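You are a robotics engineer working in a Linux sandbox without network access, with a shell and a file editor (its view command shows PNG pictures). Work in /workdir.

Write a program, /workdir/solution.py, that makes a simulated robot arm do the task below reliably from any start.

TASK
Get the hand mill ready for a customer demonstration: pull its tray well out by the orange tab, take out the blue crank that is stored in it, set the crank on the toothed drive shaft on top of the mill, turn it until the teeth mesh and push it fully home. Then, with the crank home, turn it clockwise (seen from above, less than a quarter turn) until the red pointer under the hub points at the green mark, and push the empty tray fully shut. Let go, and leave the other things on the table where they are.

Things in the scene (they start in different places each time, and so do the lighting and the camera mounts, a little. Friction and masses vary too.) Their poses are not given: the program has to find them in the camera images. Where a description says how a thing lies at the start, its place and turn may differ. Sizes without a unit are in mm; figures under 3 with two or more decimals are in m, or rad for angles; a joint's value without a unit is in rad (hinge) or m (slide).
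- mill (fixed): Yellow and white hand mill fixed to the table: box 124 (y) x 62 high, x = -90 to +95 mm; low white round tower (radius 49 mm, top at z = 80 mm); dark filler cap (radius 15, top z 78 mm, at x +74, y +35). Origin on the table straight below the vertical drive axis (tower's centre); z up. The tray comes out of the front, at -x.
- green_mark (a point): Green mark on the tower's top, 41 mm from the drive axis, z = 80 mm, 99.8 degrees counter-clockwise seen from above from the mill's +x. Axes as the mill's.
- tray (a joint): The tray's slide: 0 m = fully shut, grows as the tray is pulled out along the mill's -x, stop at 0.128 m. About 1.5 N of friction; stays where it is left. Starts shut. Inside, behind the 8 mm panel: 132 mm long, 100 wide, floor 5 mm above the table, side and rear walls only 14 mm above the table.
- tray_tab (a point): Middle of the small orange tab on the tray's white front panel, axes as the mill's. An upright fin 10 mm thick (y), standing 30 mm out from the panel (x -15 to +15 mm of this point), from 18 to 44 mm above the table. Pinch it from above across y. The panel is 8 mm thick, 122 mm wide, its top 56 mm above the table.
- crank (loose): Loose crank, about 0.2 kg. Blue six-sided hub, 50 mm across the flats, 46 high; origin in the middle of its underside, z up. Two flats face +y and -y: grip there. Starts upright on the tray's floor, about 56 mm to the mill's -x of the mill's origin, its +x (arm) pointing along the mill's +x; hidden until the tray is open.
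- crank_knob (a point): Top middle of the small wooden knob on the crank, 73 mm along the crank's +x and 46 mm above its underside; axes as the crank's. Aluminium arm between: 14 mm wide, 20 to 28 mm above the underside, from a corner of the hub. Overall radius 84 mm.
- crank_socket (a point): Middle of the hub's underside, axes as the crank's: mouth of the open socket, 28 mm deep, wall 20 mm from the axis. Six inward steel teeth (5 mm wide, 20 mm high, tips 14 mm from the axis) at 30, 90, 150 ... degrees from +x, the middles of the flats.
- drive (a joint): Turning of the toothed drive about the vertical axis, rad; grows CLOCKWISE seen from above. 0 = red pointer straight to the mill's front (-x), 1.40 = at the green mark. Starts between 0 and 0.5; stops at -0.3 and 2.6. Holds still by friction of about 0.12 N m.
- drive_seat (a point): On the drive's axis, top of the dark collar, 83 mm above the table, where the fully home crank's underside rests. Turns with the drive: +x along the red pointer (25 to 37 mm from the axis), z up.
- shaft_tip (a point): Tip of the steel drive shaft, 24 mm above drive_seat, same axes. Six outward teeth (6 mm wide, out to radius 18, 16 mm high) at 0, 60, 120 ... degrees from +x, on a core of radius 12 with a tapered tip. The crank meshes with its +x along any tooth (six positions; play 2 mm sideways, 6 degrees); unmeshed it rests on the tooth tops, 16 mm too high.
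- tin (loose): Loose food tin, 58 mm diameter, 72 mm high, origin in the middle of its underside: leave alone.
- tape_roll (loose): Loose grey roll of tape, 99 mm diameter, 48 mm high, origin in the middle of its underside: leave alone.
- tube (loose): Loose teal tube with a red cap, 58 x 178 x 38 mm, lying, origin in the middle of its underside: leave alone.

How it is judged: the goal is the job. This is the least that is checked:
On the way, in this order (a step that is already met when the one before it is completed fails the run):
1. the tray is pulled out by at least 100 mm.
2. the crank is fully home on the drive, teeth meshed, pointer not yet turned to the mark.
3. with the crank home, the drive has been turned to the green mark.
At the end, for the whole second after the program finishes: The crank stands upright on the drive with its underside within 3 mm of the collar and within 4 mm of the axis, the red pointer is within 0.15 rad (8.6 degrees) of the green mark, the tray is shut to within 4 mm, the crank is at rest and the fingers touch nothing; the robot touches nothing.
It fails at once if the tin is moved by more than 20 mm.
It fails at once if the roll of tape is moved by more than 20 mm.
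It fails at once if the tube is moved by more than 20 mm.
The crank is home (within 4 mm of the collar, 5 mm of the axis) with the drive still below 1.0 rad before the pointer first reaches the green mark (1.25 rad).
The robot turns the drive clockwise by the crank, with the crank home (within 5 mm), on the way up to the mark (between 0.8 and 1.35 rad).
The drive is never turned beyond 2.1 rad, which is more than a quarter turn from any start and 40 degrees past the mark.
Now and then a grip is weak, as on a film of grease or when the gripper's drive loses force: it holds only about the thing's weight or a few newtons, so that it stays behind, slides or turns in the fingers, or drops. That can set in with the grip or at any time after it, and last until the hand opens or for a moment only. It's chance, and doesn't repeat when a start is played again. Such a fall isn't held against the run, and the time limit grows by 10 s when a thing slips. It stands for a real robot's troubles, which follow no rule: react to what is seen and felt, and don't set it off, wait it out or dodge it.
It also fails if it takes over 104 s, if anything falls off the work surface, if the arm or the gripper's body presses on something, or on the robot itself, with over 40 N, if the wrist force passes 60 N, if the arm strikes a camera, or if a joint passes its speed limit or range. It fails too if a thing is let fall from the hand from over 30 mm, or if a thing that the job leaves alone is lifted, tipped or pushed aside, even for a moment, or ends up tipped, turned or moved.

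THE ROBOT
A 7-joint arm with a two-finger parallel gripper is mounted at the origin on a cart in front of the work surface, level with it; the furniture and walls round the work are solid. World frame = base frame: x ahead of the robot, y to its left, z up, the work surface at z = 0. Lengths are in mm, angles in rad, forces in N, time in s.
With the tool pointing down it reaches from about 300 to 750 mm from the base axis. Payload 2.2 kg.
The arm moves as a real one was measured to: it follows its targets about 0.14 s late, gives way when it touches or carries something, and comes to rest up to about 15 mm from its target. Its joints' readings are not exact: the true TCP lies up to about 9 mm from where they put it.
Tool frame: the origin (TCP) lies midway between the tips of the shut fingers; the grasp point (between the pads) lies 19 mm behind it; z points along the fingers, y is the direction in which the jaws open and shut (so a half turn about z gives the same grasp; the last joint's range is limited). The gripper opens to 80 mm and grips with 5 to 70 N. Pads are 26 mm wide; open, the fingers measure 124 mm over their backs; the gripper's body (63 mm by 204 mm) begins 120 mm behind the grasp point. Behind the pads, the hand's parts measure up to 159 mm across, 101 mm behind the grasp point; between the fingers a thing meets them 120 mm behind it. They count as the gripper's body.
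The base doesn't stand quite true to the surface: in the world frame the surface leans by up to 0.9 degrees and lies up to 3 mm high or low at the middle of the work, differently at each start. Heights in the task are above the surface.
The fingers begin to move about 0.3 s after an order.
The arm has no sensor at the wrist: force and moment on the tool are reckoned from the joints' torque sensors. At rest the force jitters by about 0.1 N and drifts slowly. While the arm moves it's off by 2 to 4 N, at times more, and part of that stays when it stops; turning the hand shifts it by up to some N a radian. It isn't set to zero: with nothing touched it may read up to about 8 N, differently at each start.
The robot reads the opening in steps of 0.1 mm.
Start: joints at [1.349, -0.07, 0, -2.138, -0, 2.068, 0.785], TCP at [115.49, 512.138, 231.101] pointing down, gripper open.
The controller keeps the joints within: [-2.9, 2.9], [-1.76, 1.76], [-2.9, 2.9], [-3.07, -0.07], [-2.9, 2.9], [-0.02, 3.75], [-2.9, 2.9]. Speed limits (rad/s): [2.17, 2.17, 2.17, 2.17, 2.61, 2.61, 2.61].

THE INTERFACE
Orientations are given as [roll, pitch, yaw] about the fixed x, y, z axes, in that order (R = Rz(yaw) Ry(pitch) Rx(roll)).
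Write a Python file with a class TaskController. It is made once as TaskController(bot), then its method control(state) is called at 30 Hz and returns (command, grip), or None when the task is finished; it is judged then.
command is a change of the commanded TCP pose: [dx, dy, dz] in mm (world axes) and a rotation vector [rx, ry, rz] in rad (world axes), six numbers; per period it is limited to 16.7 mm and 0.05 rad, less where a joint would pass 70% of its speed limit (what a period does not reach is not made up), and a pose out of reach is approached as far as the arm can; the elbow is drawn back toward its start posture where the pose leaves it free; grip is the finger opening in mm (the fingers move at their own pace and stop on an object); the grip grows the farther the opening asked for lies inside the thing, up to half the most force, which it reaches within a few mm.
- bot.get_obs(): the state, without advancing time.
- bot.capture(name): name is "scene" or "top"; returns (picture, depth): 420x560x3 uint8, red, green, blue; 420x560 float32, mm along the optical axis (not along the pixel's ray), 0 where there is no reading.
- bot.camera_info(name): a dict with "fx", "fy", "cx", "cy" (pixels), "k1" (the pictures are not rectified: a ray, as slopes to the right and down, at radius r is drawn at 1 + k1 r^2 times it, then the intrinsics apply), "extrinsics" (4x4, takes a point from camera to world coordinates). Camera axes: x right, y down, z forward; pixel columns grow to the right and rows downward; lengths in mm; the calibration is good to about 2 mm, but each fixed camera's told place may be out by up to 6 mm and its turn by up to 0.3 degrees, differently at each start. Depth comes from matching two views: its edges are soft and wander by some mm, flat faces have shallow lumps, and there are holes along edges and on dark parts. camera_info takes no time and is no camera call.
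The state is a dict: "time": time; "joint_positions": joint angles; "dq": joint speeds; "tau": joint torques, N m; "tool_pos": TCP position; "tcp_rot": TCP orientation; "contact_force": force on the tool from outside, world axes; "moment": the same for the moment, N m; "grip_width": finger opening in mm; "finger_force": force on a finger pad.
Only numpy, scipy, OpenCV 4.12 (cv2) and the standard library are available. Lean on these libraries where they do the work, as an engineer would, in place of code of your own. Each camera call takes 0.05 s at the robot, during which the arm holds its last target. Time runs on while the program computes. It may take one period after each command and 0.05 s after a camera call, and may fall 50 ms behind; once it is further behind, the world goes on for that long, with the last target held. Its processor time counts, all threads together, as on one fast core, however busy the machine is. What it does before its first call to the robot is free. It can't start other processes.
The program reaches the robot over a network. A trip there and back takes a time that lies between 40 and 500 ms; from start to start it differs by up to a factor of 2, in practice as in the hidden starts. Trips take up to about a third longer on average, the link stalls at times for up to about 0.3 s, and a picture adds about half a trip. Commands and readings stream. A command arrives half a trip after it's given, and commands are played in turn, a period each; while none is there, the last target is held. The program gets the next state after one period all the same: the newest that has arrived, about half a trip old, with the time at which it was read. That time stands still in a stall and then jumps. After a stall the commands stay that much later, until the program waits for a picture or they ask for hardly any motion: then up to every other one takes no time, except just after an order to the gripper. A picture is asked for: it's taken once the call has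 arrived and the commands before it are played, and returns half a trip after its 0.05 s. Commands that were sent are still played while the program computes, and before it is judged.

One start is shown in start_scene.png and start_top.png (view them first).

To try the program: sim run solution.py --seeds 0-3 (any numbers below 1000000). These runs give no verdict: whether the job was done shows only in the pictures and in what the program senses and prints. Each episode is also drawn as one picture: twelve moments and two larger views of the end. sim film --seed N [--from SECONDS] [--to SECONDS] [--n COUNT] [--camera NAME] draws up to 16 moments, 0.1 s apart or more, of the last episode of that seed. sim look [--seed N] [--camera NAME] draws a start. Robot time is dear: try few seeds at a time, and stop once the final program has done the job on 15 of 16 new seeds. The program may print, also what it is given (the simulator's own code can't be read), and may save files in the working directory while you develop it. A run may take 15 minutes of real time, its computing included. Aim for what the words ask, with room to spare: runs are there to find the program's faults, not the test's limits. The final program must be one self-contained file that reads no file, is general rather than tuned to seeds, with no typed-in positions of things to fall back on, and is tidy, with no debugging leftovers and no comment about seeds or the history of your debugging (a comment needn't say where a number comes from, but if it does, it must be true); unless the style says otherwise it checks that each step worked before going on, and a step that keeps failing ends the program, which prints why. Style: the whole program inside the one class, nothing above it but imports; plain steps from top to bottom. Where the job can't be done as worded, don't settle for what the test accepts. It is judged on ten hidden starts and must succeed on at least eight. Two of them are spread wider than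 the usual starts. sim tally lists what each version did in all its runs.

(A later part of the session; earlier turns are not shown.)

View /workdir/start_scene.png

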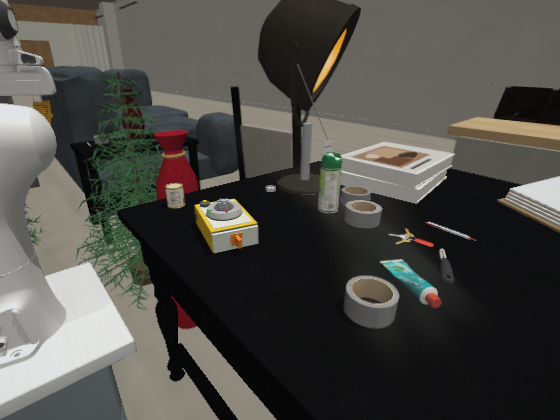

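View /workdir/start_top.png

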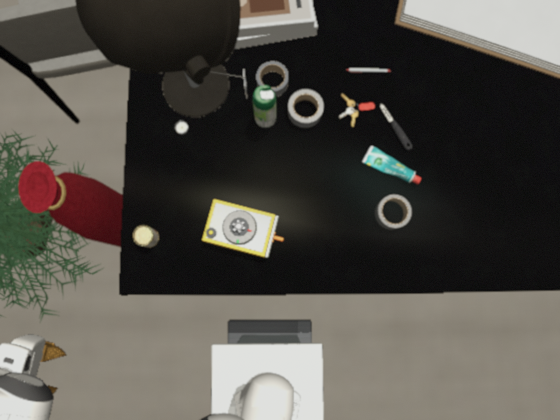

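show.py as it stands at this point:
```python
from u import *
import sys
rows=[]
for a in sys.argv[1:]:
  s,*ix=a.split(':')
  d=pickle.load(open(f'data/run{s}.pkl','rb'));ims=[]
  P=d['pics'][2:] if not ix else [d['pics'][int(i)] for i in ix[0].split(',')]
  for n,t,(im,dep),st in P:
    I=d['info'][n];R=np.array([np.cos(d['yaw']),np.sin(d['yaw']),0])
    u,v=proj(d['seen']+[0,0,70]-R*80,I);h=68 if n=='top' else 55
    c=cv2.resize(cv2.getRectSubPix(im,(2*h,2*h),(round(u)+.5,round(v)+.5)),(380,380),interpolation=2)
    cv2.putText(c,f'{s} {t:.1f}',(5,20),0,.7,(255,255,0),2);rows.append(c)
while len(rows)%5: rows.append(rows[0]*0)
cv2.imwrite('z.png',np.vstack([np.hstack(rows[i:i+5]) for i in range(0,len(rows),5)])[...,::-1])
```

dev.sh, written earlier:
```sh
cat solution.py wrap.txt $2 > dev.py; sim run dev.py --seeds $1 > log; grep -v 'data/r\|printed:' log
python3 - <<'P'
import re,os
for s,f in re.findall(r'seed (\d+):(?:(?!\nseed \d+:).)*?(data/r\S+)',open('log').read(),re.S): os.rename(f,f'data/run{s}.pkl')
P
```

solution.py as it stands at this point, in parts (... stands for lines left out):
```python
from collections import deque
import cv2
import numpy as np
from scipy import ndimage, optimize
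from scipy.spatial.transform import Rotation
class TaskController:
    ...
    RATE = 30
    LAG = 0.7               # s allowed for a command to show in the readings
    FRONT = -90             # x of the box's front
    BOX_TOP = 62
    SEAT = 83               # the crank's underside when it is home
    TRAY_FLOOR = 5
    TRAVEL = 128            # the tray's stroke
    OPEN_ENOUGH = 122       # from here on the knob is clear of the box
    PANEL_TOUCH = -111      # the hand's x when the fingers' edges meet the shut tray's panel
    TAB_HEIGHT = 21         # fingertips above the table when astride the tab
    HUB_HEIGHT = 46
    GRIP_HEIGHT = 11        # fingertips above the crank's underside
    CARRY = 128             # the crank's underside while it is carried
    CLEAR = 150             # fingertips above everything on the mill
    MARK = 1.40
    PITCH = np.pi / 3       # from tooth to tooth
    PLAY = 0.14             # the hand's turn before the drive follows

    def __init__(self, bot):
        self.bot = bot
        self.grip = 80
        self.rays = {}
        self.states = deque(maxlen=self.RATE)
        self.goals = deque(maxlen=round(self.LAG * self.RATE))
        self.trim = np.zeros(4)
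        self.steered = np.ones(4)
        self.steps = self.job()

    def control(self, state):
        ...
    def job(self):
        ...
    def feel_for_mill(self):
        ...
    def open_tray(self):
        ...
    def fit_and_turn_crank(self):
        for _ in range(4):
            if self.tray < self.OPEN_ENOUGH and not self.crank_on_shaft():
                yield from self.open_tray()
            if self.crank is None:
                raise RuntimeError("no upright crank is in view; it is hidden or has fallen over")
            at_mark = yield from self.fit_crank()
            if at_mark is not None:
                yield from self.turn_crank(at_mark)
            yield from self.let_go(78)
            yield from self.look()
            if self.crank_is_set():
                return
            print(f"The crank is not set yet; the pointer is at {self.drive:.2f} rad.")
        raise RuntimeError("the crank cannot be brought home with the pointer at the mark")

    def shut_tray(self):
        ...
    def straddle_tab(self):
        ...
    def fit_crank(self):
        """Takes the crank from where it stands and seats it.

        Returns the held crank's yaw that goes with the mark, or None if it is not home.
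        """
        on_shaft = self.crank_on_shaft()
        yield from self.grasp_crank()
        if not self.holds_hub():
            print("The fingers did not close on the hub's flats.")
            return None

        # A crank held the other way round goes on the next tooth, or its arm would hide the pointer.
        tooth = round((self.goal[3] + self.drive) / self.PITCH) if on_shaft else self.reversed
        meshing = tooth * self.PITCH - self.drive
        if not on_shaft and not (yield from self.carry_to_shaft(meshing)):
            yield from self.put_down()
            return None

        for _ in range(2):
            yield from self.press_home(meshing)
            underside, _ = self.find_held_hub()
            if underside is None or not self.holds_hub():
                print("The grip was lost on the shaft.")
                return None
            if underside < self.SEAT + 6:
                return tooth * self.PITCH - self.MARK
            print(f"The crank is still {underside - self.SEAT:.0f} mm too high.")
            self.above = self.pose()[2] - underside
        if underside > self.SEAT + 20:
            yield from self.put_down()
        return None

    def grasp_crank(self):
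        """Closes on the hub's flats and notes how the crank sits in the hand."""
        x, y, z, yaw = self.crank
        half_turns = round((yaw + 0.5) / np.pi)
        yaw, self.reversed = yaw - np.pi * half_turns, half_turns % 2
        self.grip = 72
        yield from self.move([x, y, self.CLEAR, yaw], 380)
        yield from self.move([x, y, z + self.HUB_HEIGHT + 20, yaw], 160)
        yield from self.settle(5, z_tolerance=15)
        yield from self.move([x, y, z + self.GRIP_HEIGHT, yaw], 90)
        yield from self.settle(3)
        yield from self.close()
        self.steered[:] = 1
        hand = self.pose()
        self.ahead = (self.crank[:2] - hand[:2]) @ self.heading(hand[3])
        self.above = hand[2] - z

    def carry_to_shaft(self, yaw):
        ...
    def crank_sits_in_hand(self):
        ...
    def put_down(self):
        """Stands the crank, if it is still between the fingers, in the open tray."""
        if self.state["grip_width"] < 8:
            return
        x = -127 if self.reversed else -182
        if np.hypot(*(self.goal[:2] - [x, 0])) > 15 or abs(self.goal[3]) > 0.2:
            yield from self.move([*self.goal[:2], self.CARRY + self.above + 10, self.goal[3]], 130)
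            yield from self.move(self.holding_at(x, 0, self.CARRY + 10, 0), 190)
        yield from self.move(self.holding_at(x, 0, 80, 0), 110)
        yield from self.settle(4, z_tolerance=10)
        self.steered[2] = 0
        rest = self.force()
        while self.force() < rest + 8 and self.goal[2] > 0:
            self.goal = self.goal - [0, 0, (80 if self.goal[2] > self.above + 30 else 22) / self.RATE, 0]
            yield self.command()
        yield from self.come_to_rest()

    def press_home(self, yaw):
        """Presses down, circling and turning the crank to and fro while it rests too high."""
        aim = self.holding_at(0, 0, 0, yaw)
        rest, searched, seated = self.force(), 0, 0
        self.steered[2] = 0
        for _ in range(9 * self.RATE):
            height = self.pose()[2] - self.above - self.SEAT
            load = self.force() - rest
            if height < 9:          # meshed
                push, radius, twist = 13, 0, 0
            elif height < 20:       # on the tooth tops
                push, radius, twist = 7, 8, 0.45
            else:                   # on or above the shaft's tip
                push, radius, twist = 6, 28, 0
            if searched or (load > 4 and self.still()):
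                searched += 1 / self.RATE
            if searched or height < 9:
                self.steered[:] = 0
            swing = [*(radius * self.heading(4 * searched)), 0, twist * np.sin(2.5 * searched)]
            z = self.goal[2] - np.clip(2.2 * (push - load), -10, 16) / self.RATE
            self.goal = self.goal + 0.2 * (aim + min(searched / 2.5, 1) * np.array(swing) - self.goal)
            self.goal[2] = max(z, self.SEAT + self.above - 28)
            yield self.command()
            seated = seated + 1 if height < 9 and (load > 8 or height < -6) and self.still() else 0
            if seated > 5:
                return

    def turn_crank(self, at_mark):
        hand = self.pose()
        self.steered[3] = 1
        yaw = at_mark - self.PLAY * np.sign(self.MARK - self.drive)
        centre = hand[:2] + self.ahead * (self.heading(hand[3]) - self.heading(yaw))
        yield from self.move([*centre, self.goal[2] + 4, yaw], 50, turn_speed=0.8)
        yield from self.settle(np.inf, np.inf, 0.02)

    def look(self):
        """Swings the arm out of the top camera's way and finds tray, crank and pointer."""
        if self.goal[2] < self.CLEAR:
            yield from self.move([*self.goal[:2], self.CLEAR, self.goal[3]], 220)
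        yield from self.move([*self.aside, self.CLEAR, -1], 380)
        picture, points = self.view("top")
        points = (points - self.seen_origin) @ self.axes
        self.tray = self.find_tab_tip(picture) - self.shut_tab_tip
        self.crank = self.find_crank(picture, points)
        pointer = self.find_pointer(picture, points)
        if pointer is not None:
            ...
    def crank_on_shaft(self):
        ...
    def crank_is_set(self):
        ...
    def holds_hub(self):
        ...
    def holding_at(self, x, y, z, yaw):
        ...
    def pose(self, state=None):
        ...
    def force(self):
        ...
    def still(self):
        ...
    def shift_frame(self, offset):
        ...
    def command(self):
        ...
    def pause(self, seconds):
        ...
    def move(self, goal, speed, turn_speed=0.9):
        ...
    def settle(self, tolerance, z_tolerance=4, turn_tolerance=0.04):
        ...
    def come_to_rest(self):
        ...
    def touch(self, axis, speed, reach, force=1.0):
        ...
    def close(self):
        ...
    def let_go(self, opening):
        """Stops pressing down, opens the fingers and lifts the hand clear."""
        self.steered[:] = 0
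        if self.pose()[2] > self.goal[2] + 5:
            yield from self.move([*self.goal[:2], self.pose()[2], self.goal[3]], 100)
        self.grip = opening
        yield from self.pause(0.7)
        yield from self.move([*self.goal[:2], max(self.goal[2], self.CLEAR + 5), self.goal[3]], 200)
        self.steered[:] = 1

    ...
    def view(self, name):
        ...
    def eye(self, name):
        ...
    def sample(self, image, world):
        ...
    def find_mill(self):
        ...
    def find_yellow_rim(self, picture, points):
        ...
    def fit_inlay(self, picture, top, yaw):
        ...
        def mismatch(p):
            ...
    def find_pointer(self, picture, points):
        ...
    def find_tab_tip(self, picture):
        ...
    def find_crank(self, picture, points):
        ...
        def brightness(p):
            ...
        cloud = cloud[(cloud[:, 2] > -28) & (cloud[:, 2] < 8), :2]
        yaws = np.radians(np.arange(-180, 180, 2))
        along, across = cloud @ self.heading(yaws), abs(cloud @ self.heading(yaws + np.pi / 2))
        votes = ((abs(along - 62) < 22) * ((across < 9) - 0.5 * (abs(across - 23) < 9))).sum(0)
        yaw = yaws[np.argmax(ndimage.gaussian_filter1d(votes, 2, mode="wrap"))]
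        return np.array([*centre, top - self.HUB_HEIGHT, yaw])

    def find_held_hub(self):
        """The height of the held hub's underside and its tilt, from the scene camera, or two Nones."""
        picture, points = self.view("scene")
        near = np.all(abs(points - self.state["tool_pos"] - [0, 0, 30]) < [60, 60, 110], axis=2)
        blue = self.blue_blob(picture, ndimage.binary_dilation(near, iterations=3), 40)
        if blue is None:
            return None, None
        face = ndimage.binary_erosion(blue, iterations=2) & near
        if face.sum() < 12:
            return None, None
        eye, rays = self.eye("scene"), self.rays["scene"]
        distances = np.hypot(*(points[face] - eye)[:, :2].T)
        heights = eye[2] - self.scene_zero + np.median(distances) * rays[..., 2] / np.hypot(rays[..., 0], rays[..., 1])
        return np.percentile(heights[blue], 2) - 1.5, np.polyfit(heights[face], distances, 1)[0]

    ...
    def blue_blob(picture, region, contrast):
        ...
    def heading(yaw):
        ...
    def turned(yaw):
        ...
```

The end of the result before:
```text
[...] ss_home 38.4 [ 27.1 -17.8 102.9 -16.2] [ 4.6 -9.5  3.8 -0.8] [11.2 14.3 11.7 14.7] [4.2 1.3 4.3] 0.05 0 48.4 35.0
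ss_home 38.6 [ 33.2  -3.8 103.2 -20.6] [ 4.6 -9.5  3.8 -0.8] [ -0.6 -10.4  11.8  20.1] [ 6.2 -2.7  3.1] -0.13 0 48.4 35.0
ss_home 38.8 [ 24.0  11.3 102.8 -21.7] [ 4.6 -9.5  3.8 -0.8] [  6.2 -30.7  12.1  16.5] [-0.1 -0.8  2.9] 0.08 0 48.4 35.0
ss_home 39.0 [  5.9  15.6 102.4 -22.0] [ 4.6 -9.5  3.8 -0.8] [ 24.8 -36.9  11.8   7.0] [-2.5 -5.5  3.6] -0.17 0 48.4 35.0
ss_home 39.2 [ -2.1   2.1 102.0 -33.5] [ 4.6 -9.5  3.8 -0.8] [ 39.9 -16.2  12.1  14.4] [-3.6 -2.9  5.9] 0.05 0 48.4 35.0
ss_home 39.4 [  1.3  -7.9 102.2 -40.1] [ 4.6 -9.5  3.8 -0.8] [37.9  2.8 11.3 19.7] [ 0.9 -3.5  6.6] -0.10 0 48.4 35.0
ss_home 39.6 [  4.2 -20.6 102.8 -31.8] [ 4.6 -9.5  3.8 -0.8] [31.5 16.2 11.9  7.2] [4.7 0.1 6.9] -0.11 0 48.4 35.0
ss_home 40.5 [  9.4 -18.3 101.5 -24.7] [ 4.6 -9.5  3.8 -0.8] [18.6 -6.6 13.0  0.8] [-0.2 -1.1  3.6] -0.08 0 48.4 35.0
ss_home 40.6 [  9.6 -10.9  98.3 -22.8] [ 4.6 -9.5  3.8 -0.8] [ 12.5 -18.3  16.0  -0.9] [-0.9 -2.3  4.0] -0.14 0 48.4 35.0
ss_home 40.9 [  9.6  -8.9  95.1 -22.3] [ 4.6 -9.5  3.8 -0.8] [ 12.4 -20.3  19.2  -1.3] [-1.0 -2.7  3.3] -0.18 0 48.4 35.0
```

```bash
cd /workdir; python3 - <<'E'
s=open('solution.py').read()
def rep(a,b):
    global s
    assert s.count(a)==1,a
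    s=s.replace(a,b)
rep("    PLAY = 0.14             # the hand's turn before the drive follows\n","")
rep("        self.grip = 80\n","        self.grip = 80\n        self.play = 0.14    # the hand's turn before the drive follows\n")
rep('''            if at_mark is not None:
                yield from self.turn_crank(at_mark)
''','''            direction = np.sign(self.MARK - self.drive)
            if at_mark is not None:
                yield from self.turn_crank(at_mark - direction * self.play)
''')
rep('''{self.drive:.2f} rad.")
        raise''','''{self.drive:.2f} rad.")
            if at_mark is not None and abs(self.MARK - self.drive) < 0.2:
                self.play = np.clip(self.play + 0.7 * direction * (self.MARK - self.drive), 0, 0.2)
        raise''')
a=s.index("    def press_home");b=s.index("    def look")
s=s[:a]+'''    def press_home(self, yaw):
        """Presses down, circling and turning the crank to and fro while it rests too high."""
        aim = self.holding_at(0, 0, 0, yaw)
        rest, searched, radius, seated = self.force(), 0, 0, 0
        self.steered[2] = 0
        for _ in range(9 * self.RATE):
            hand, load = self.pose(), self.force() - rest
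            height = hand[2] - self.above - self.SEAT
            meshed, on_tip = height < 9, height > 20
            if searched or (load > 4 and self.still()):
                searched += 1 / self.RATE
            if searched or meshed:
                self.steered[:] = 0

            # On the shaft's tip the circle is kept just wide enough to slide the crank about.
            swing = np.zeros(4)
            if searched and on_tip:
                radius = np.clip(radius + (7 - np.hypot(*(hand - aim)[:2])) / self.RATE, 0, 24)
                swing[:2] = radius * self.heading(2.2 * searched)
            elif searched and not meshed:
                swing[:2] = 7 * self.heading(4 * searched)
                swing[3] = 0.45 * min(searched / 2.5, 1) * np.sin(2.5 * searched)

            z = self.goal[2] - np.clip(2.2 * ((12 if meshed else 7) - load), -10, 16) / self.RATE
            self.goal = self.goal + 0.2 * (aim + swing - self.goal)
            self.goal[2] = max(z, self.SEAT + self.above - 28)
            yield self.command()
            seated = seated + 1 if meshed and (load > 8 or height < -6) and self.still() else 0
            if seated > 5:
                return

    def turn_crank(self, yaw):
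        """Turns about the shaft without pressing, so that the teeth and not the collar drive it."""
        hand = self.pose()
        self.trim[2], self.steered[3] = 0, 1
        yield from self.move([*hand[:2], hand[2], self.goal[3]], 100)
        centre = hand[:2] + self.ahead * (self.heading(hand[3]) - self.heading(yaw))
        yield from self.move([*centre, hand[2], yaw], 50, turn_speed=0.8)
        yield from self.settle(np.inf, np.inf, 0.02)

'''+s[b:]
rep("if underside > self.SEAT + 20:","if underside > self.SEAT + 20 or np.hypot(*self.pose()[:2]) > 12:")
open('solution.py','w').write(s)
s=open('wrap.txt').read()
s=s.replace("    def find_held_hub","""    def turn_crank(s,y):
        z=s.pose()[2];f=s.force();yield from super().turn_crank(y); print('turned',round(s.pose()[3],3),'dz %.1f dF %.1f'%(s.pose()[2]-z,s.force()-f))
    def find_held_hub""",1)
open('wrap.txt','w').write(s)
s=open('f1.txt').read().split('\n',1)[1]
open('f1.txt','w').write("    PLAN={534:('weak','carry_to_shaft/settle',49.96),538:('aim',0,0,0),589:('aim',0,9,-8),463:('aim',0,0,0),658:('weak','grasp',49.995)}\n"+s)
E
bash dev.sh 1-3,7,8 f1.txt | grep -v 'drawn'
```

```text
seed 1: ran (54.9 s, 0.42 s of it while the program computed)
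  peaks (forces smoothed over 0.04 s; joint_speed as a share of its limit): {'wrist_N': 13.49, 'joint_speed': 0.53}
    look 17.4 127.5 [-185.66   -0.27    5.     -0.03] 0.268
    hub [117.2    0.05]
    FAULT ('weak', 'carry_to_shaft/settle', 49.96) 27.9333
    hub [114.99   0.01]
    pressed 4.2 [ -0.18  -3.25 -12.01   0.  ]
    hub [82.08  0.08]
    turned -1.521 dz -0.5 dF -0.0
    look 42.5 127.5 [-2.27  0.44 84.31 -1.5 ] 1.469
    look 52.9 0.0 [-2.24  0.35 83.57 -1.5 ] 1.468
    Done: crank home, pointer at 1.47 rad, tray 0.0 mm from shut.
seed 2: ran (54.52 s, 0.35 s of it while the program computed)
  peaks (forces smoothed over 0.04 s; joint_speed as a share of its limit): {'wrist_N': 19.98, 'joint_speed': 0.49}
    look 17.1 127.5 [-185.95    2.62    5.     -0.03] 0.136
    FAULT ('aim', 0, 0, 0)
    hub [116.55   0.02]
    hub [112.82  -0.06]
    pressed 3.8 [ 0.03 -0.96  2.55  0.  ]
    hub [83.85 -0.  ]
    turned -1.52 dz 0.8 dF -1.2
    look 41.7 127.5 [-2.25  0.24 87.57 -1.54] 1.415
    look 52.2 0.0 [-1.6   0.1  84.92 -1.54] 1.416
    Done: crank home, pointer at 1.42 rad, tray 0.0 mm from shut.
seed 3: ran (57.21 s, 0.45 s of it while the program computed)
  peaks (forces smoothed over 0.04 s; joint_speed as a share of its limit): {'wrist_N': 10.72, 'joint_speed': 0.52}
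    look 18.4 128.0 [-186.52   -0.51    5.     -0.03] 0.373
    FAULT ('weak', 'grasp', 49.995) 24.5583
    hub [117.22   0.04]
    hub [114.42  -0.06]
    pressed 5.6 [ 3.14 -2.83  0.04  0.  ]
    hub [81.73  0.04]
    turned -1.524 dz -2.8 dF -8.8
    look 44.3 128.0 [-1.58  2.76 85.65 -1.47] 1.344
    look 55.1 0.0 [-1.5   2.58 84.97 -1.47] 1.344
    Done: crank home, pointer at 1.34 rad, tray 0.0 mm from shut.
seed 7: ran (104.06 s, 0.4 s of it while the program computed)
  peaks (forces smoothed over 0.04 s; joint_speed as a share of its limit): {'wrist_N': 16.8, 'joint_speed': 0.33}
    look 17.7 126.5 [-185.85    3.6     5.      0.03] 0.386
    FAULT ('aim', 0, 9, -8)
    hub [116.76   0.  ]
    hub [114.23  -0.03]
    pressed 9.0 [13.31 -7.75 27.47  0.  ]
    hub [108.46  -0.04]
    The crank is still 25 mm too high.
    pressed 9.6 [13.57 -7.96 24.69  0.  ]
    hub [108.22  -0.01]
    The crank is still 25 mm too high.
    look 61.9 126.5 [-170.71  -17.68    5.     -0.07] 0.387
    The crank is not set yet; the pointer is at 0.39 rad.
    hub [125.21  -0.4 ]
    The crank has slid -3 mm and tilted -0.40 rad in the fingers.
    look 81.9 126.5 [-172.26  -11.68    5.     -0.03] 0.387
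    The crank is not set yet; the pointer is at 0.39 rad.
    hub [123.91  -0.47]
    The crank has slid -3 mm and tilted -0.47 rad in the fingers.
    look 101.6 126.0 [-171.37  -11.37    5.     -0.03] 0.386
    The crank is not set yet; the pointer is at 0.39 rad.
    TIMEOUT
seed 8: ran (60.1 s, 0.33 s of it while the program computed)
  peaks (forces smoothed over 0.04 s; joint_speed as a share of its limit): {'wrist_N': 20.99, 'joint_speed': 0.54}
    look 20.6 127.5 [-184.37   -2.04    5.     -0.03] 0.037
    FAULT ('aim', 0, 0, 0)
    hub [118.97   0.05]
    hub [114.58   0.01]
    pressed 3.6 [ 0.36 -1.85 -0.32 -0.  ]
    hub [82.99  0.15]
    turned -1.52 dz 0.5 dF -2.5
    look 46.6 127.5 [-0.75  0.38 83.73 -1.43] 1.384
    look 57.8 0.0 [-0.77  0.42 83.97 -1.47] 1.384
    Done: crank home, pointer at 1.38 rad, tray 0.0 mm from shut.
5 run
```

```bash
cd /workdir; python3 show.py 7; python3 - <<'E'
s=open('solution.py').read()
a=s.index("        for _ in range(2):\n            yield from self.press_home");b=s.index("    def grasp_crank")
s=s[:a]+'''        if not (yield from self.seat_crank(meshing)):
            return None
        return tooth * self.PITCH - self.MARK

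'''+s[b:]
a=s.index("    def press_home");b=s.index("    def turn_crank")
s=s[:a]+'''    def seat_crank(self, yaw):
        """Pushes the crank home and checks that by camera; aims afresh if it lands on the shaft's tip."""
        aim, other_aims = (0, 0), [(7, 0), (-7, 0), (0, 7), (0, -7)]
        for attempt in range(6):
            yield from self.press_home(self.holding_at(*aim, self.SEAT, yaw))
            underside, _ = self.find_held_hub()
            if underside is None or not self.holds_hub():
                print("The grip was lost on the shaft.")
                return False
            if underside < self.SEAT + 6:
                return True
            print(f"The crank is still {underside - self.SEAT:.0f} mm too high.")
            self.above = self.pose()[2] - underside
            on_tip = underside > self.SEAT + 20
            if on_tip and other_aims:
                aim = other_aims.pop(0)
                self.steered[:] = 1
                yield from self.move(self.holding_at(*aim, self.SEAT + 35, yaw), 80)
                yield from self.settle(2.5, z_tolerance=8)
            elif attempt:
                break
        if on_tip or np.hypot(*self.pose()[:2]) > 12:
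            yield from self.put_down()
        return False

    def press_home(self, home):
        """Presses the hand down toward a pose, turning it to and fro while the teeth do not mesh."""
        rest, searched, stopped = self.force(), 0, 0
        self.steered[2] = 0
        for _ in range(9 * self.RATE):
            height, load = self.pose()[2] - home[2], self.force() - rest
            meshed, on_tip = height < 9, height > 21
            swing = np.zeros(4)
            if not meshed and not on_tip and (searched or (load > 4 and self.still())):
                searched += 1 / self.RATE
                swing[:2] = 7 * self.heading(4 * searched)
                swing[3] = 0.45 * min(searched / 2, 1) * np.sin(2.5 * searched)
            if meshed or searched:
                self.steered[:] = 0
            z = self.goal[2] - np.clip(2.2 * ((12 if meshed else 8) - load), -10, 16) / self.RATE
            self.goal = self.goal + 0.2 * (home + swing - self.goal)
            self.goal[2] = max(z, home[2] - 28)
            yield self.command()
            pressed = (meshed and (load > 8 or height < -6)) or (on_tip and load > 6)
            stopped = stopped + 1 if pressed and self.still() else 0
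            if stopped > (15 if on_tip else 5):
                return

'''+s[b:]
s=s.replace('''            return
        x = -127 if''','''            return
        self.steered[:] = 1
        x = -127 if''')
open('solution.py','w').write(s)
s=open('wrap.txt').read().replace("s.pose()-s.holding_at(0,0,83,y)","s.pose()-y")
open('wrap.txt','w').write(s)
s=open('f1.txt').read().split('\n',1)[1].replace("return h(x+f[2],y+f[3],z,yaw)","return h(x+f[2]*(x>-20),y+f[3]*(x>-20),z,yaw)")
s=s.replace("        if not s.on and","        if f[0]=='tilt':\n            if not s.on:\n                o=s.find_held_hub;s.on=True\n                def g():\n                    s.n+=1;r=o();return (r[0],.3) if s.n==2 else r\n                s.find_held_hub=g\n            return r\n        if not s.on and",1)
open('f1.txt','w').write("    PLAN={589:('aim',0,9,-8),654:('aim',-0.3,0,0),576:('tilt',),582:('drop',-181)}\n"+s)
E
bash dev.sh 6,7,10,11 f1.txt | grep -v 'drawn'
```

View /workdir/z.png

```text
seed 6: ran (59.78 s, 0.41 s of it while the program computed)
  peaks (forces smoothed over 0.04 s; joint_speed as a share of its limit): {'wrist_N': 13.93, 'joint_speed': 0.5}
    look 18.7 126.0 [-184.09    0.57    5.      0.  ] 0.326
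    FAULT ('aim', -0.3, 0, 0)
    hub [122.69   0.09]
    hub [116.61  -0.11]
    pressed 6.1 [ 0.09 -0.76 -0.11 -0.01]
    hub [84.77  0.  ]
    turned -1.521 dz 0.5 dF -8.1
    look 45.7 126.0 [-1.05  0.53 84.29 -1.54] 1.373
    look 57.4 0.0 [-1.13  0.6  84.67 -1.57] 1.372
    Done: crank home, pointer at 1.37 rad, tray 0.0 mm from shut.
seed 7: ran (68.27 s, 0.39 s of it while the program computed)
  peaks (forces smoothed over 0.04 s; joint_speed as a share of its limit): {'wrist_N': 17.62, 'joint_speed': 0.46}
    look 17.7 126.5 [-185.85    3.6     5.      0.03] 0.386
    FAULT ('aim', 0, 9, -8)
    hub [117.95   0.03]
    hub [112.26   0.05]
    pressed 2.2 [ 1.67 -1.64 26.63  0.  ]
    hub [107.97  -0.  ]
    The crank is still 25 mm too high.
    pressed 3.0 [-1.84  1.9  25.16  0.  ]
    hub [108.02   0.01]
    The crank is still 25 mm too high.
    pressed 4.4 [-2.74  5.37  1.98  0.  ]
    hub [84.12  0.02]
    turned -1.52 dz 0.8 dF -3.7
    look 55.4 126.5 [-2.42  0.73 83.84 -1.43] 1.367
    look 65.9 -0.5 [-2.57  0.77 84.33 -1.43] 1.368
    Done: crank home, pointer at 1.37 rad, tray -0.5 mm from shut.
seed 10: ran (84.95 s, 0.45 s of it while the program computed)
  peaks (forces smoothed over 0.04 s; joint_speed as a share of its limit): {'wrist_N': 19.51, 'joint_speed': 0.48}
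    look 20.0 127.0 [-185.7    -4.2     5.      0.03] 0.205
    hub [116.16   0.05]
    hub [114.18   0.02]
    The crank has slid 2 mm and tilted 0.30 rad in the fingers.
    look 46.3 126.5 [-181.13   -1.19    5.      0.  ] 0.205
    The crank is not set yet; the pointer is at 0.20 rad.
    hub [116.52   0.06]
    hub [114.42  -0.02]
    pressed 3.7 [ 1.53 -2.99  0.18  0.  ]
    hub [83.61  0.03]
    turned -1.52 dz 0.7 dF -7.3
    look 71.1 126.5 [-0.69 -0.37 81.07 -1.5 ] 1.383
    look 82.6 0.0 [-0.81 -0.21 82.25 -1.47] 1.384
    Done: crank home, pointer at 1.38 rad, tray 0.0 mm from shut.
seed 11: ran (36.68 s, 0.2 s of it while the program computed)
  peaks (forces smoothed over 0.04 s; joint_speed as a share of its limit): {'wrist_N': 17.79, 'joint_speed': 0.39}
    look 18.4 127.5 [-186.89    4.51    5.     -0.07] 0.484
    hub [118.85   0.06]
    FAULT ('drop', -181) 28.1
    hub None
    The crank is not in the hand.
    look 34.5 127.0 None 0.484
    The crank is not set yet; the pointer is at 0.48 rad.
    Stopped: no upright crank is in view; it is hidden or has fallen over
4 run
```

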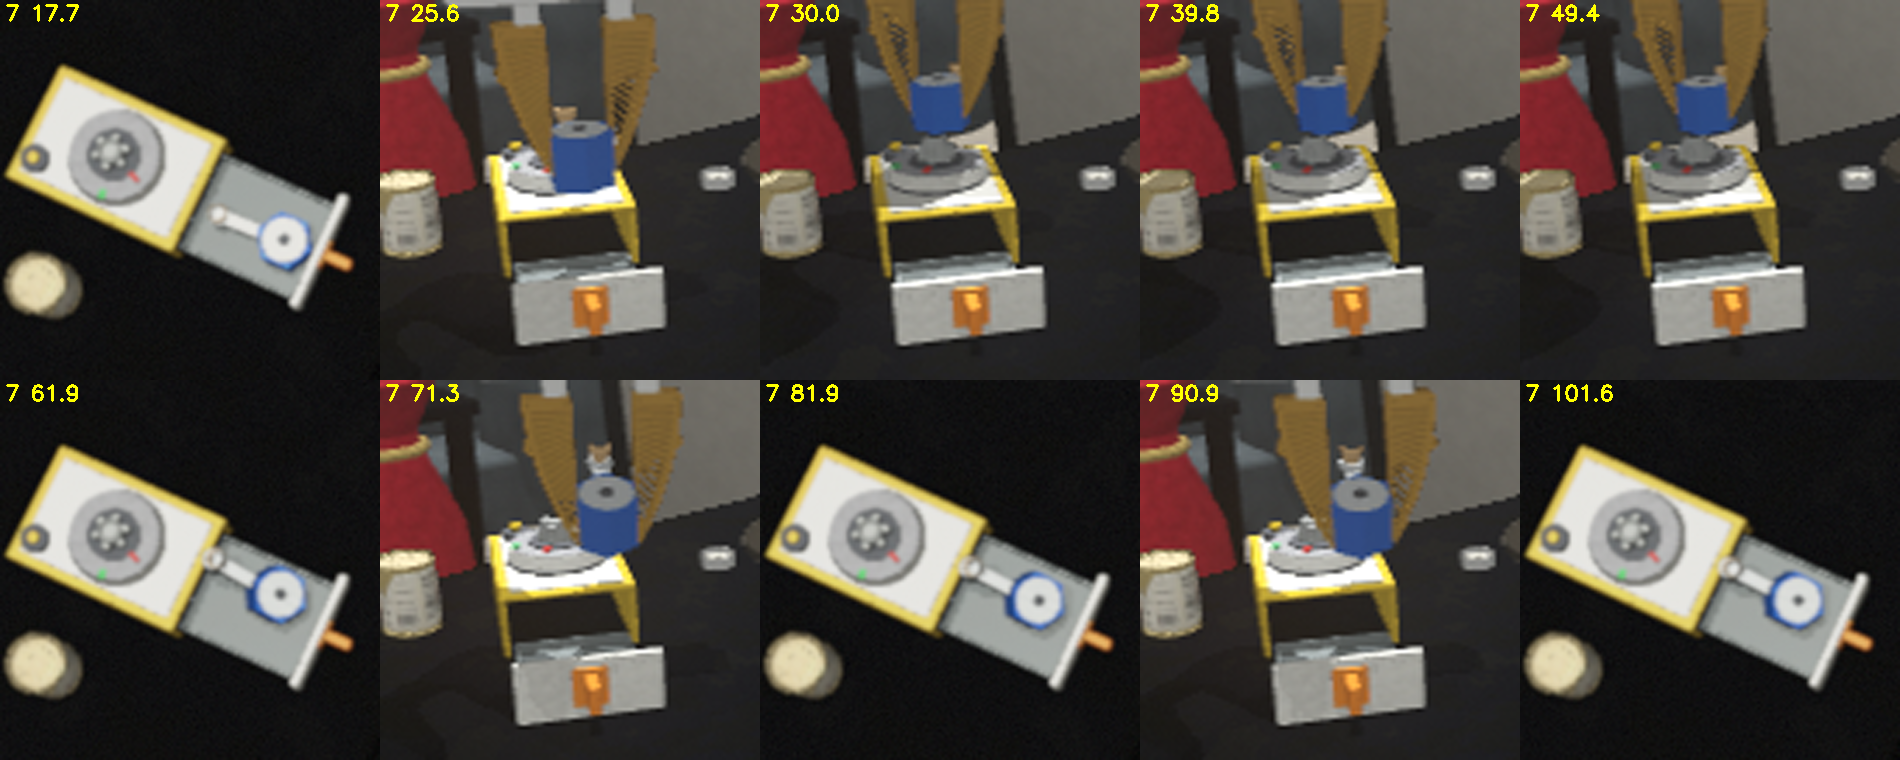

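```bash
cd /workdir; sed -i 's/self.play = 0.14 /self.play = 0.15 /' solution.py; sim run solution.py --seeds 100-107 | grep -v 'printed:'
```

```text
seed 100: ran (52.99 s, 0.35 s of it while the program computed)
  peaks (forces smoothed over 0.04 s; joint_speed as a share of its limit): {'wrist_N': 16.84, 'joint_speed': 0.47}
    Done: crank home, pointer at 1.38 rad, tray -0.5 mm from shut.
seed 101: ran (56.8 s, 0.35 s of it while the program computed)
  peaks (forces smoothed over 0.04 s; joint_speed as a share of its limit): {'wrist_N': 14.19, 'joint_speed': 0.58}
    Done: crank home, pointer at 1.39 rad, tray 0.0 mm from shut.
seed 102: ran (55.27 s, 0.4 s of it while the program computed)
  peaks (forces smoothed over 0.04 s; joint_speed as a share of its limit): {'wrist_N': 14.67, 'joint_speed': 0.47}
    Done: crank home, pointer at 1.35 rad, tray 0.0 mm from shut.
seed 103: ran (57.87 s, 0.4 s of it while the program computed)
  peaks (forces smoothed over 0.04 s; joint_speed as a share of its limit): {'wrist_N': 18.36, 'joint_speed': 0.5}
    Done: crank home, pointer at 1.39 rad, tray 0.0 mm from shut.
seed 104: ran (67.3 s, 0.35 s of it while the program computed)
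  peaks (forces smoothed over 0.04 s; joint_speed as a share of its limit): {'wrist_N': 15.79, 'joint_speed': 0.46}
    The crank is not in the hand.
    The crank is not set yet; the pointer is at 0.32 rad.
    Done: crank home, pointer at 1.39 rad, tray 0.0 mm from shut.
seed 105: ran (55.05 s, 0.3 s of it while the program computed)
  peaks (forces smoothed over 0.04 s; joint_speed as a share of its limit): {'wrist_N': 15.75, 'joint_speed': 0.49}
    Done: crank home, pointer at 1.39 rad, tray 0.0 mm from shut.
seed 106: ran (58.58 s, 0.35 s of it while the program computed)
  peaks (forces smoothed over 0.04 s; joint_speed as a share of its limit): {'wrist_N': 15.67, 'joint_speed': 0.52}
    Done: crank home, pointer at 1.36 rad, tray 0.0 mm from shut.
seed 107: ran (59.07 s, 0.35 s of it while the program computed)
  peaks (forces smoothed over 0.04 s; joint_speed as a share of its limit): {'wrist_N': 18.86, 'joint_speed': 0.49}
    Done: crank home, pointer at 1.43 rad, tray -0.5 mm from shut.
seed 100 drawn, picture: /workdir/pics/film_60_100.png
seed 101 drawn, picture: /workdir/pics/film_60_101.png
seed 102 drawn, picture: /workdir/pics/film_60_102.png
seed 103 drawn, picture: /workdir/pics/film_60_103.png
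seed 104 drawn, picture: /workdir/pics/film_60_104.png
seed 105 drawn, picture: /workdir/pics/film_60_105.png
seed 106 drawn, picture: /workdir/pics/film_60_106.png
seed 107 drawn, picture: /workdir/pics/film_60_107.png
8 run
```

```bash
cd /workdir; sim film --seed 104 --from 24 --to 33 --n 16;  sim run solution.py --seeds 108-115 | grep -v 'printed:'
```

View /workdir/pics/film_60_104.png

```text
picture: /workdir/pics/part_1_104.png
seed 108: ran (56.04 s, 0.3 s of it while the program computed)
  peaks (forces smoothed over 0.04 s; joint_speed as a share of its limit): {'wrist_N': 14.7, 'joint_speed': 0.54}
    Done: crank home, pointer at 1.38 rad, tray 0.5 mm from shut.
seed 109: ran (54.28 s, 0.35 s of it while the program computed)
  peaks (forces smoothed over 0.04 s; joint_speed as a share of its limit): {'wrist_N': 13.52, 'joint_speed': 0.55}
    The crank has slid -10 mm and tilted 0.07 rad in the fingers.
    Done: crank home, pointer at 1.40 rad, tray 0.0 mm from shut.
seed 110: ran (57.05 s, 0.4 s of it while the program computed)
  peaks (forces smoothed over 0.04 s; joint_speed as a share of its limit): {'wrist_N': 17.1, 'joint_speed': 0.48}
    Done: crank home, pointer at 1.37 rad, tray 0.5 mm from shut.
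seed 111: ran (59.41 s, 0.3 s of it while the program computed)
  peaks (forces smoothed over 0.04 s; joint_speed as a share of its limit): {'wrist_N': 15.17, 'joint_speed': 0.55}
    Done: crank home, pointer at 1.40 rad, tray -1.5 mm from shut.
seed 112: ran (51.53 s, 0.3 s of it while the program computed)
  peaks (forces smoothed over 0.04 s; joint_speed as a share of its limit): {'wrist_N': 15.5, 'joint_speed': 0.53}
    Done: crank home, pointer at 1.39 rad, tray 0.0 mm from shut.
seed 113: ran (55.56 s, 0.35 s of it while the program computed)
  peaks (forces smoothed over 0.04 s; joint_speed as a share of its limit): {'wrist_N': 16.06, 'joint_speed': 0.52}
    Done: crank home, pointer at 1.38 rad, tray 0.0 mm from shut.
seed 114: ran (58.28 s, 0.3 s of it while the program computed)
  peaks (forces smoothed over 0.04 s; joint_speed as a share of its limit): {'wrist_N': 16.7, 'joint_speed': 0.51}
    Done: crank home, pointer at 1.41 rad, tray 0.0 mm from shut.
seed 115: ran (57.37 s, 0.3 s of it while the program computed)
  peaks (forces smoothed over 0.04 s; joint_speed as a share of its limit): {'wrist_N': 15.62, 'joint_speed': 0.52}
    Done: crank home, pointer at 1.42 rad, tray 0.0 mm from shut.
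seed 108 drawn, picture: /workdir/pics/film_68_108.png
seed 109 drawn, picture: /workdir/pics/film_68_109.png
seed 110 drawn, picture: /workdir/pics/film_68_110.png
seed 111 drawn, picture: /workdir/pics/film_68_111.png
seed 112 drawn, picture: /workdir/pics/film_68_112.png
seed 113 drawn, picture: /workdir/pics/film_68_113.png
seed 114 drawn, picture: /workdir/pics/film_68_114.png
seed 115 drawn, picture: /workdir/pics/film_68_115.png
8 run
```

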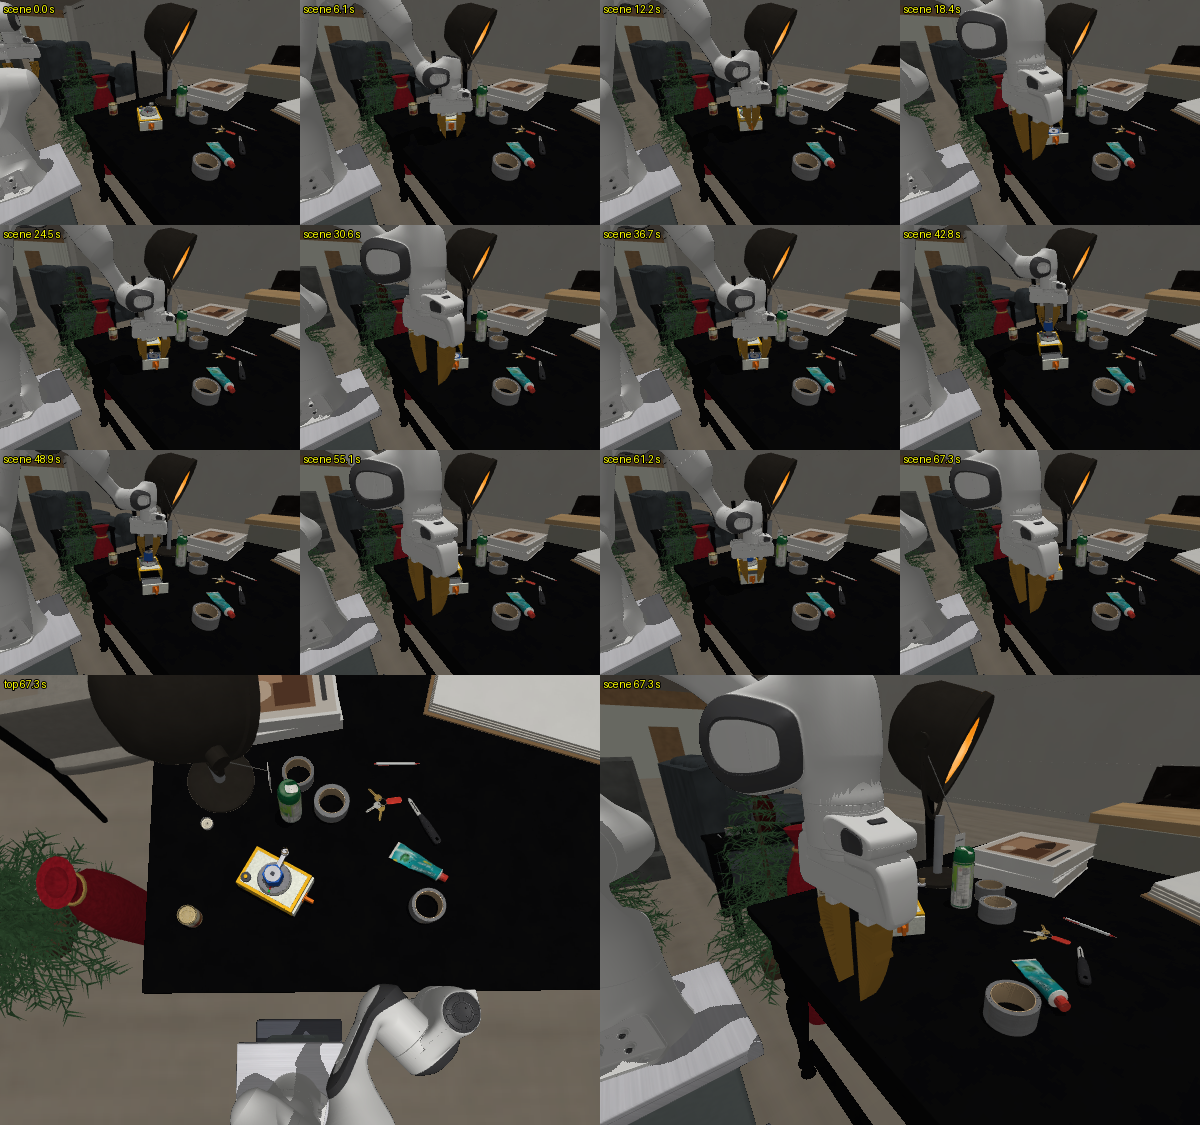

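```bash
cd /workdir; python3 - <<'E'
import cv2,glob,numpy as np
o=[]
for s in range(100,116):
    im=cv2.imread(glob.glob(f'pics/film_*_{s}.png')[0])[675:,:600]
    h=cv2.cvtColor(im,cv2.COLOR_BGR2HSV);m=(h[...,0]>103)&(h[...,0]<120)&(h[...,1]>140)&(h[...,2]>90);v,u=np.nonzero(m)
    c=cv2.resize(cv2.getRectSubPix(im,(110,110),(float(np.median(u))+6,float(np.median(v)))),(440,440),interpolation=2);cv2.putText(c,str(s),(5,25),0,.8,(0,255,255),2);o.append(c)
cv2.imwrite('z.png',np.vstack([np.hstack(o[i:i+4]) for i in range(0,16,4)]))
E
sim film --seed 109 --from 24 --to 36 --n 12; sim tally | tail -8; grep -n "seed\|debug" solution.py; awk 'length>122' solution.py; wc -l solution.py
```

View /workdir/z.png

View /workdir/pics/part_2_109.png

```text
picture: /workdir/pics/part_2_109.png
version 4, dev.py: 2 runs, on seeds 0-1; peak wrist force 18 N, highest fall 0 mm, largest shift of a thing to be left alone 0 mm
version 5, dev.py: 4 runs, on seeds 0,2,5,7; peak wrist force 23 N, highest fall 0 mm, largest shift of a thing to be left alone 0 mm
version 6, dev.py: 6 runs, on seeds 2-4,6,8-9; peak wrist force 27 N, highest fall 0 mm, largest shift of a thing to be left alone 0 mm
version 7, dev.py: 10 runs, on seeds 0-9; peak wrist force 42 N, highest fall 71 mm, largest shift of a thing to be left alone 0 mm
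version 8, dev.py: 8 runs, on seeds 0-4,6-8; peak wrist force 21 N, highest fall 36 mm, largest shift of a thing to be left alone 0 mm
version 9, dev.py: 5 runs, on seeds 1-3,7-8; peak wrist force 21 N, highest fall 8 mm, largest shift of a thing to be left alone 0 mm
version 10, dev.py: 4 runs, on seeds 6-7,10-11; peak wrist force 20 N, highest fall 66 mm, largest shift of a thing to be left alone 0 mm
version 11, solution.py as it stands: 16 runs, on seeds 100-115; peak wrist force 19 N, highest fall 0 mm, largest shift of a thing to be left alone 0 mm
593 solution.py
```

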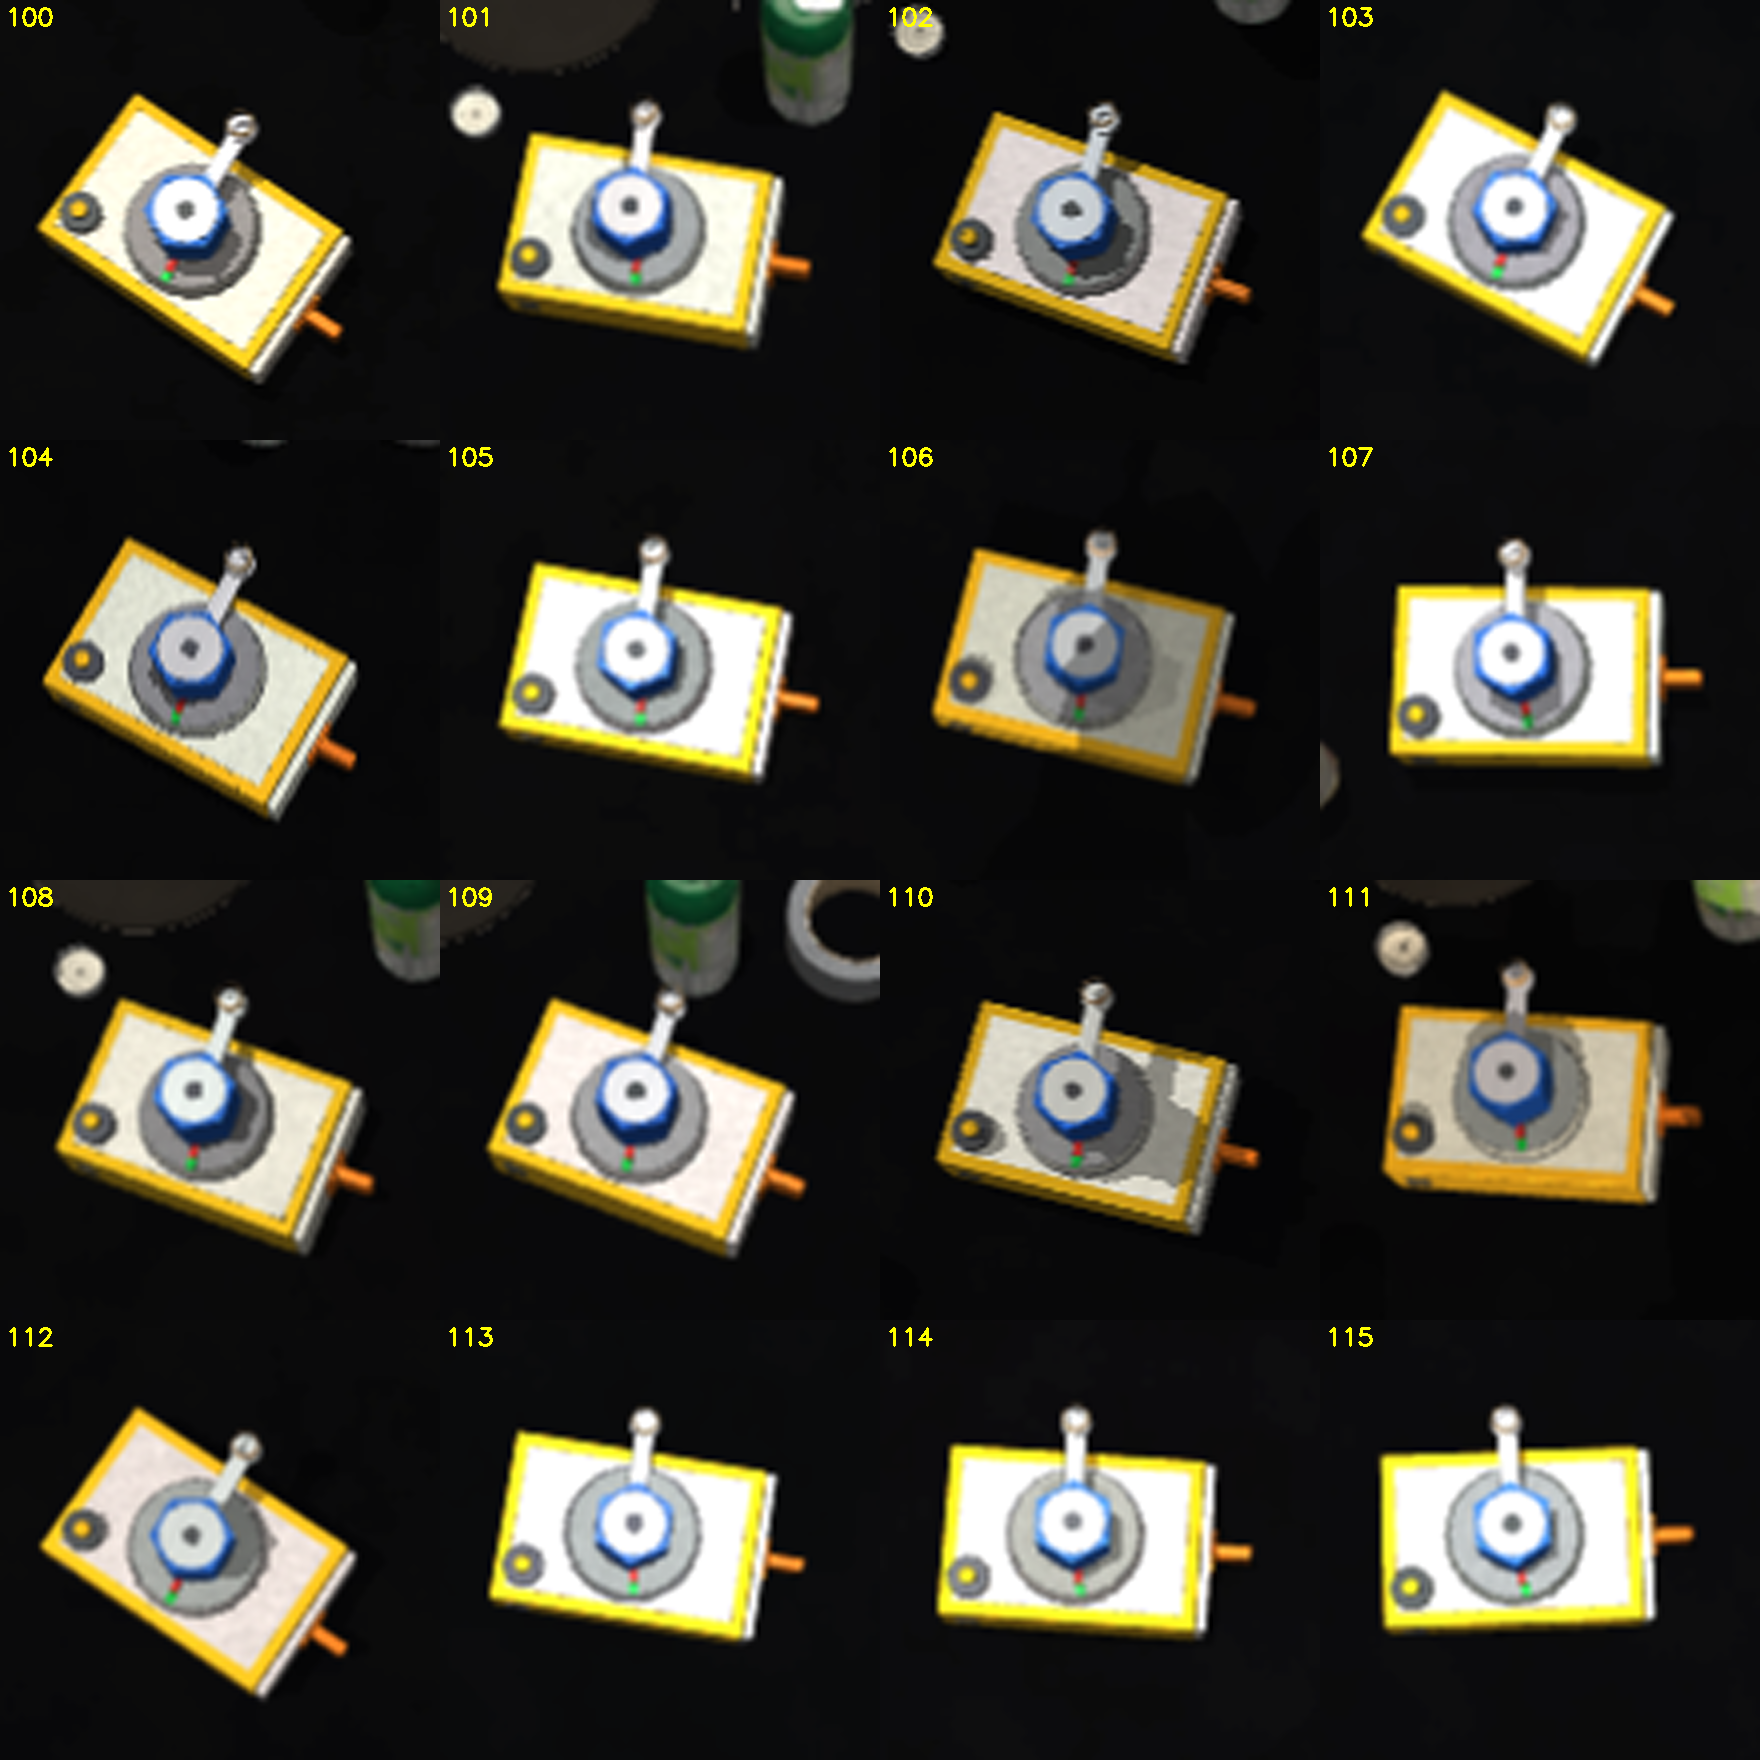

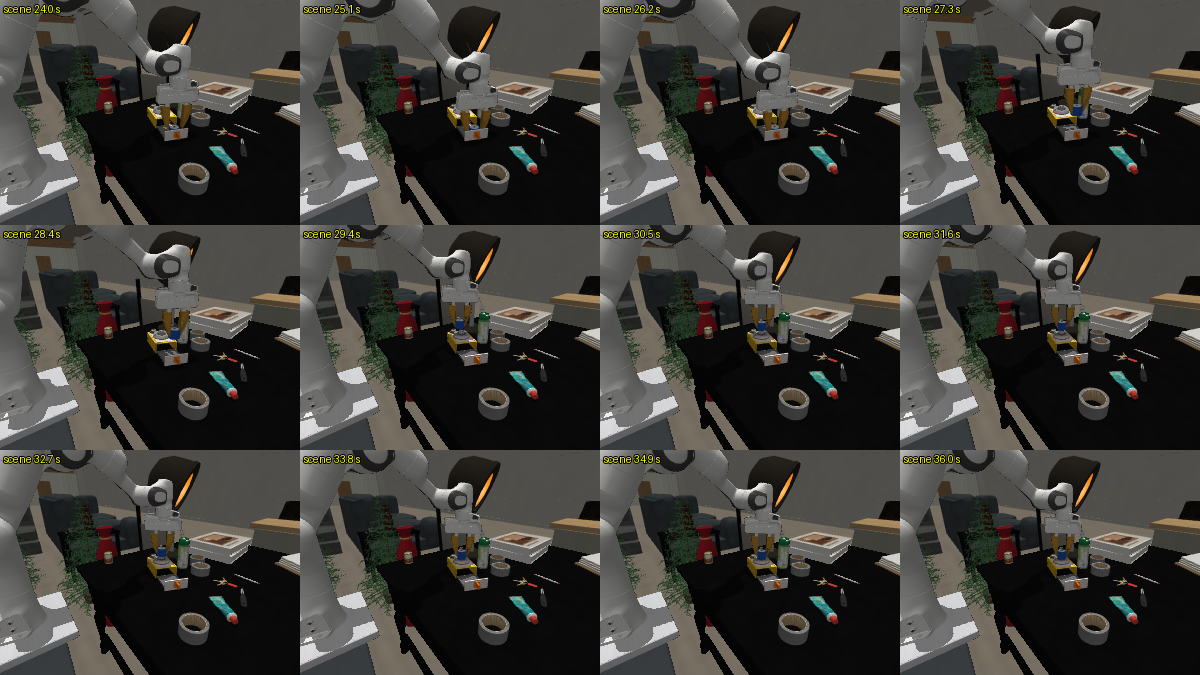

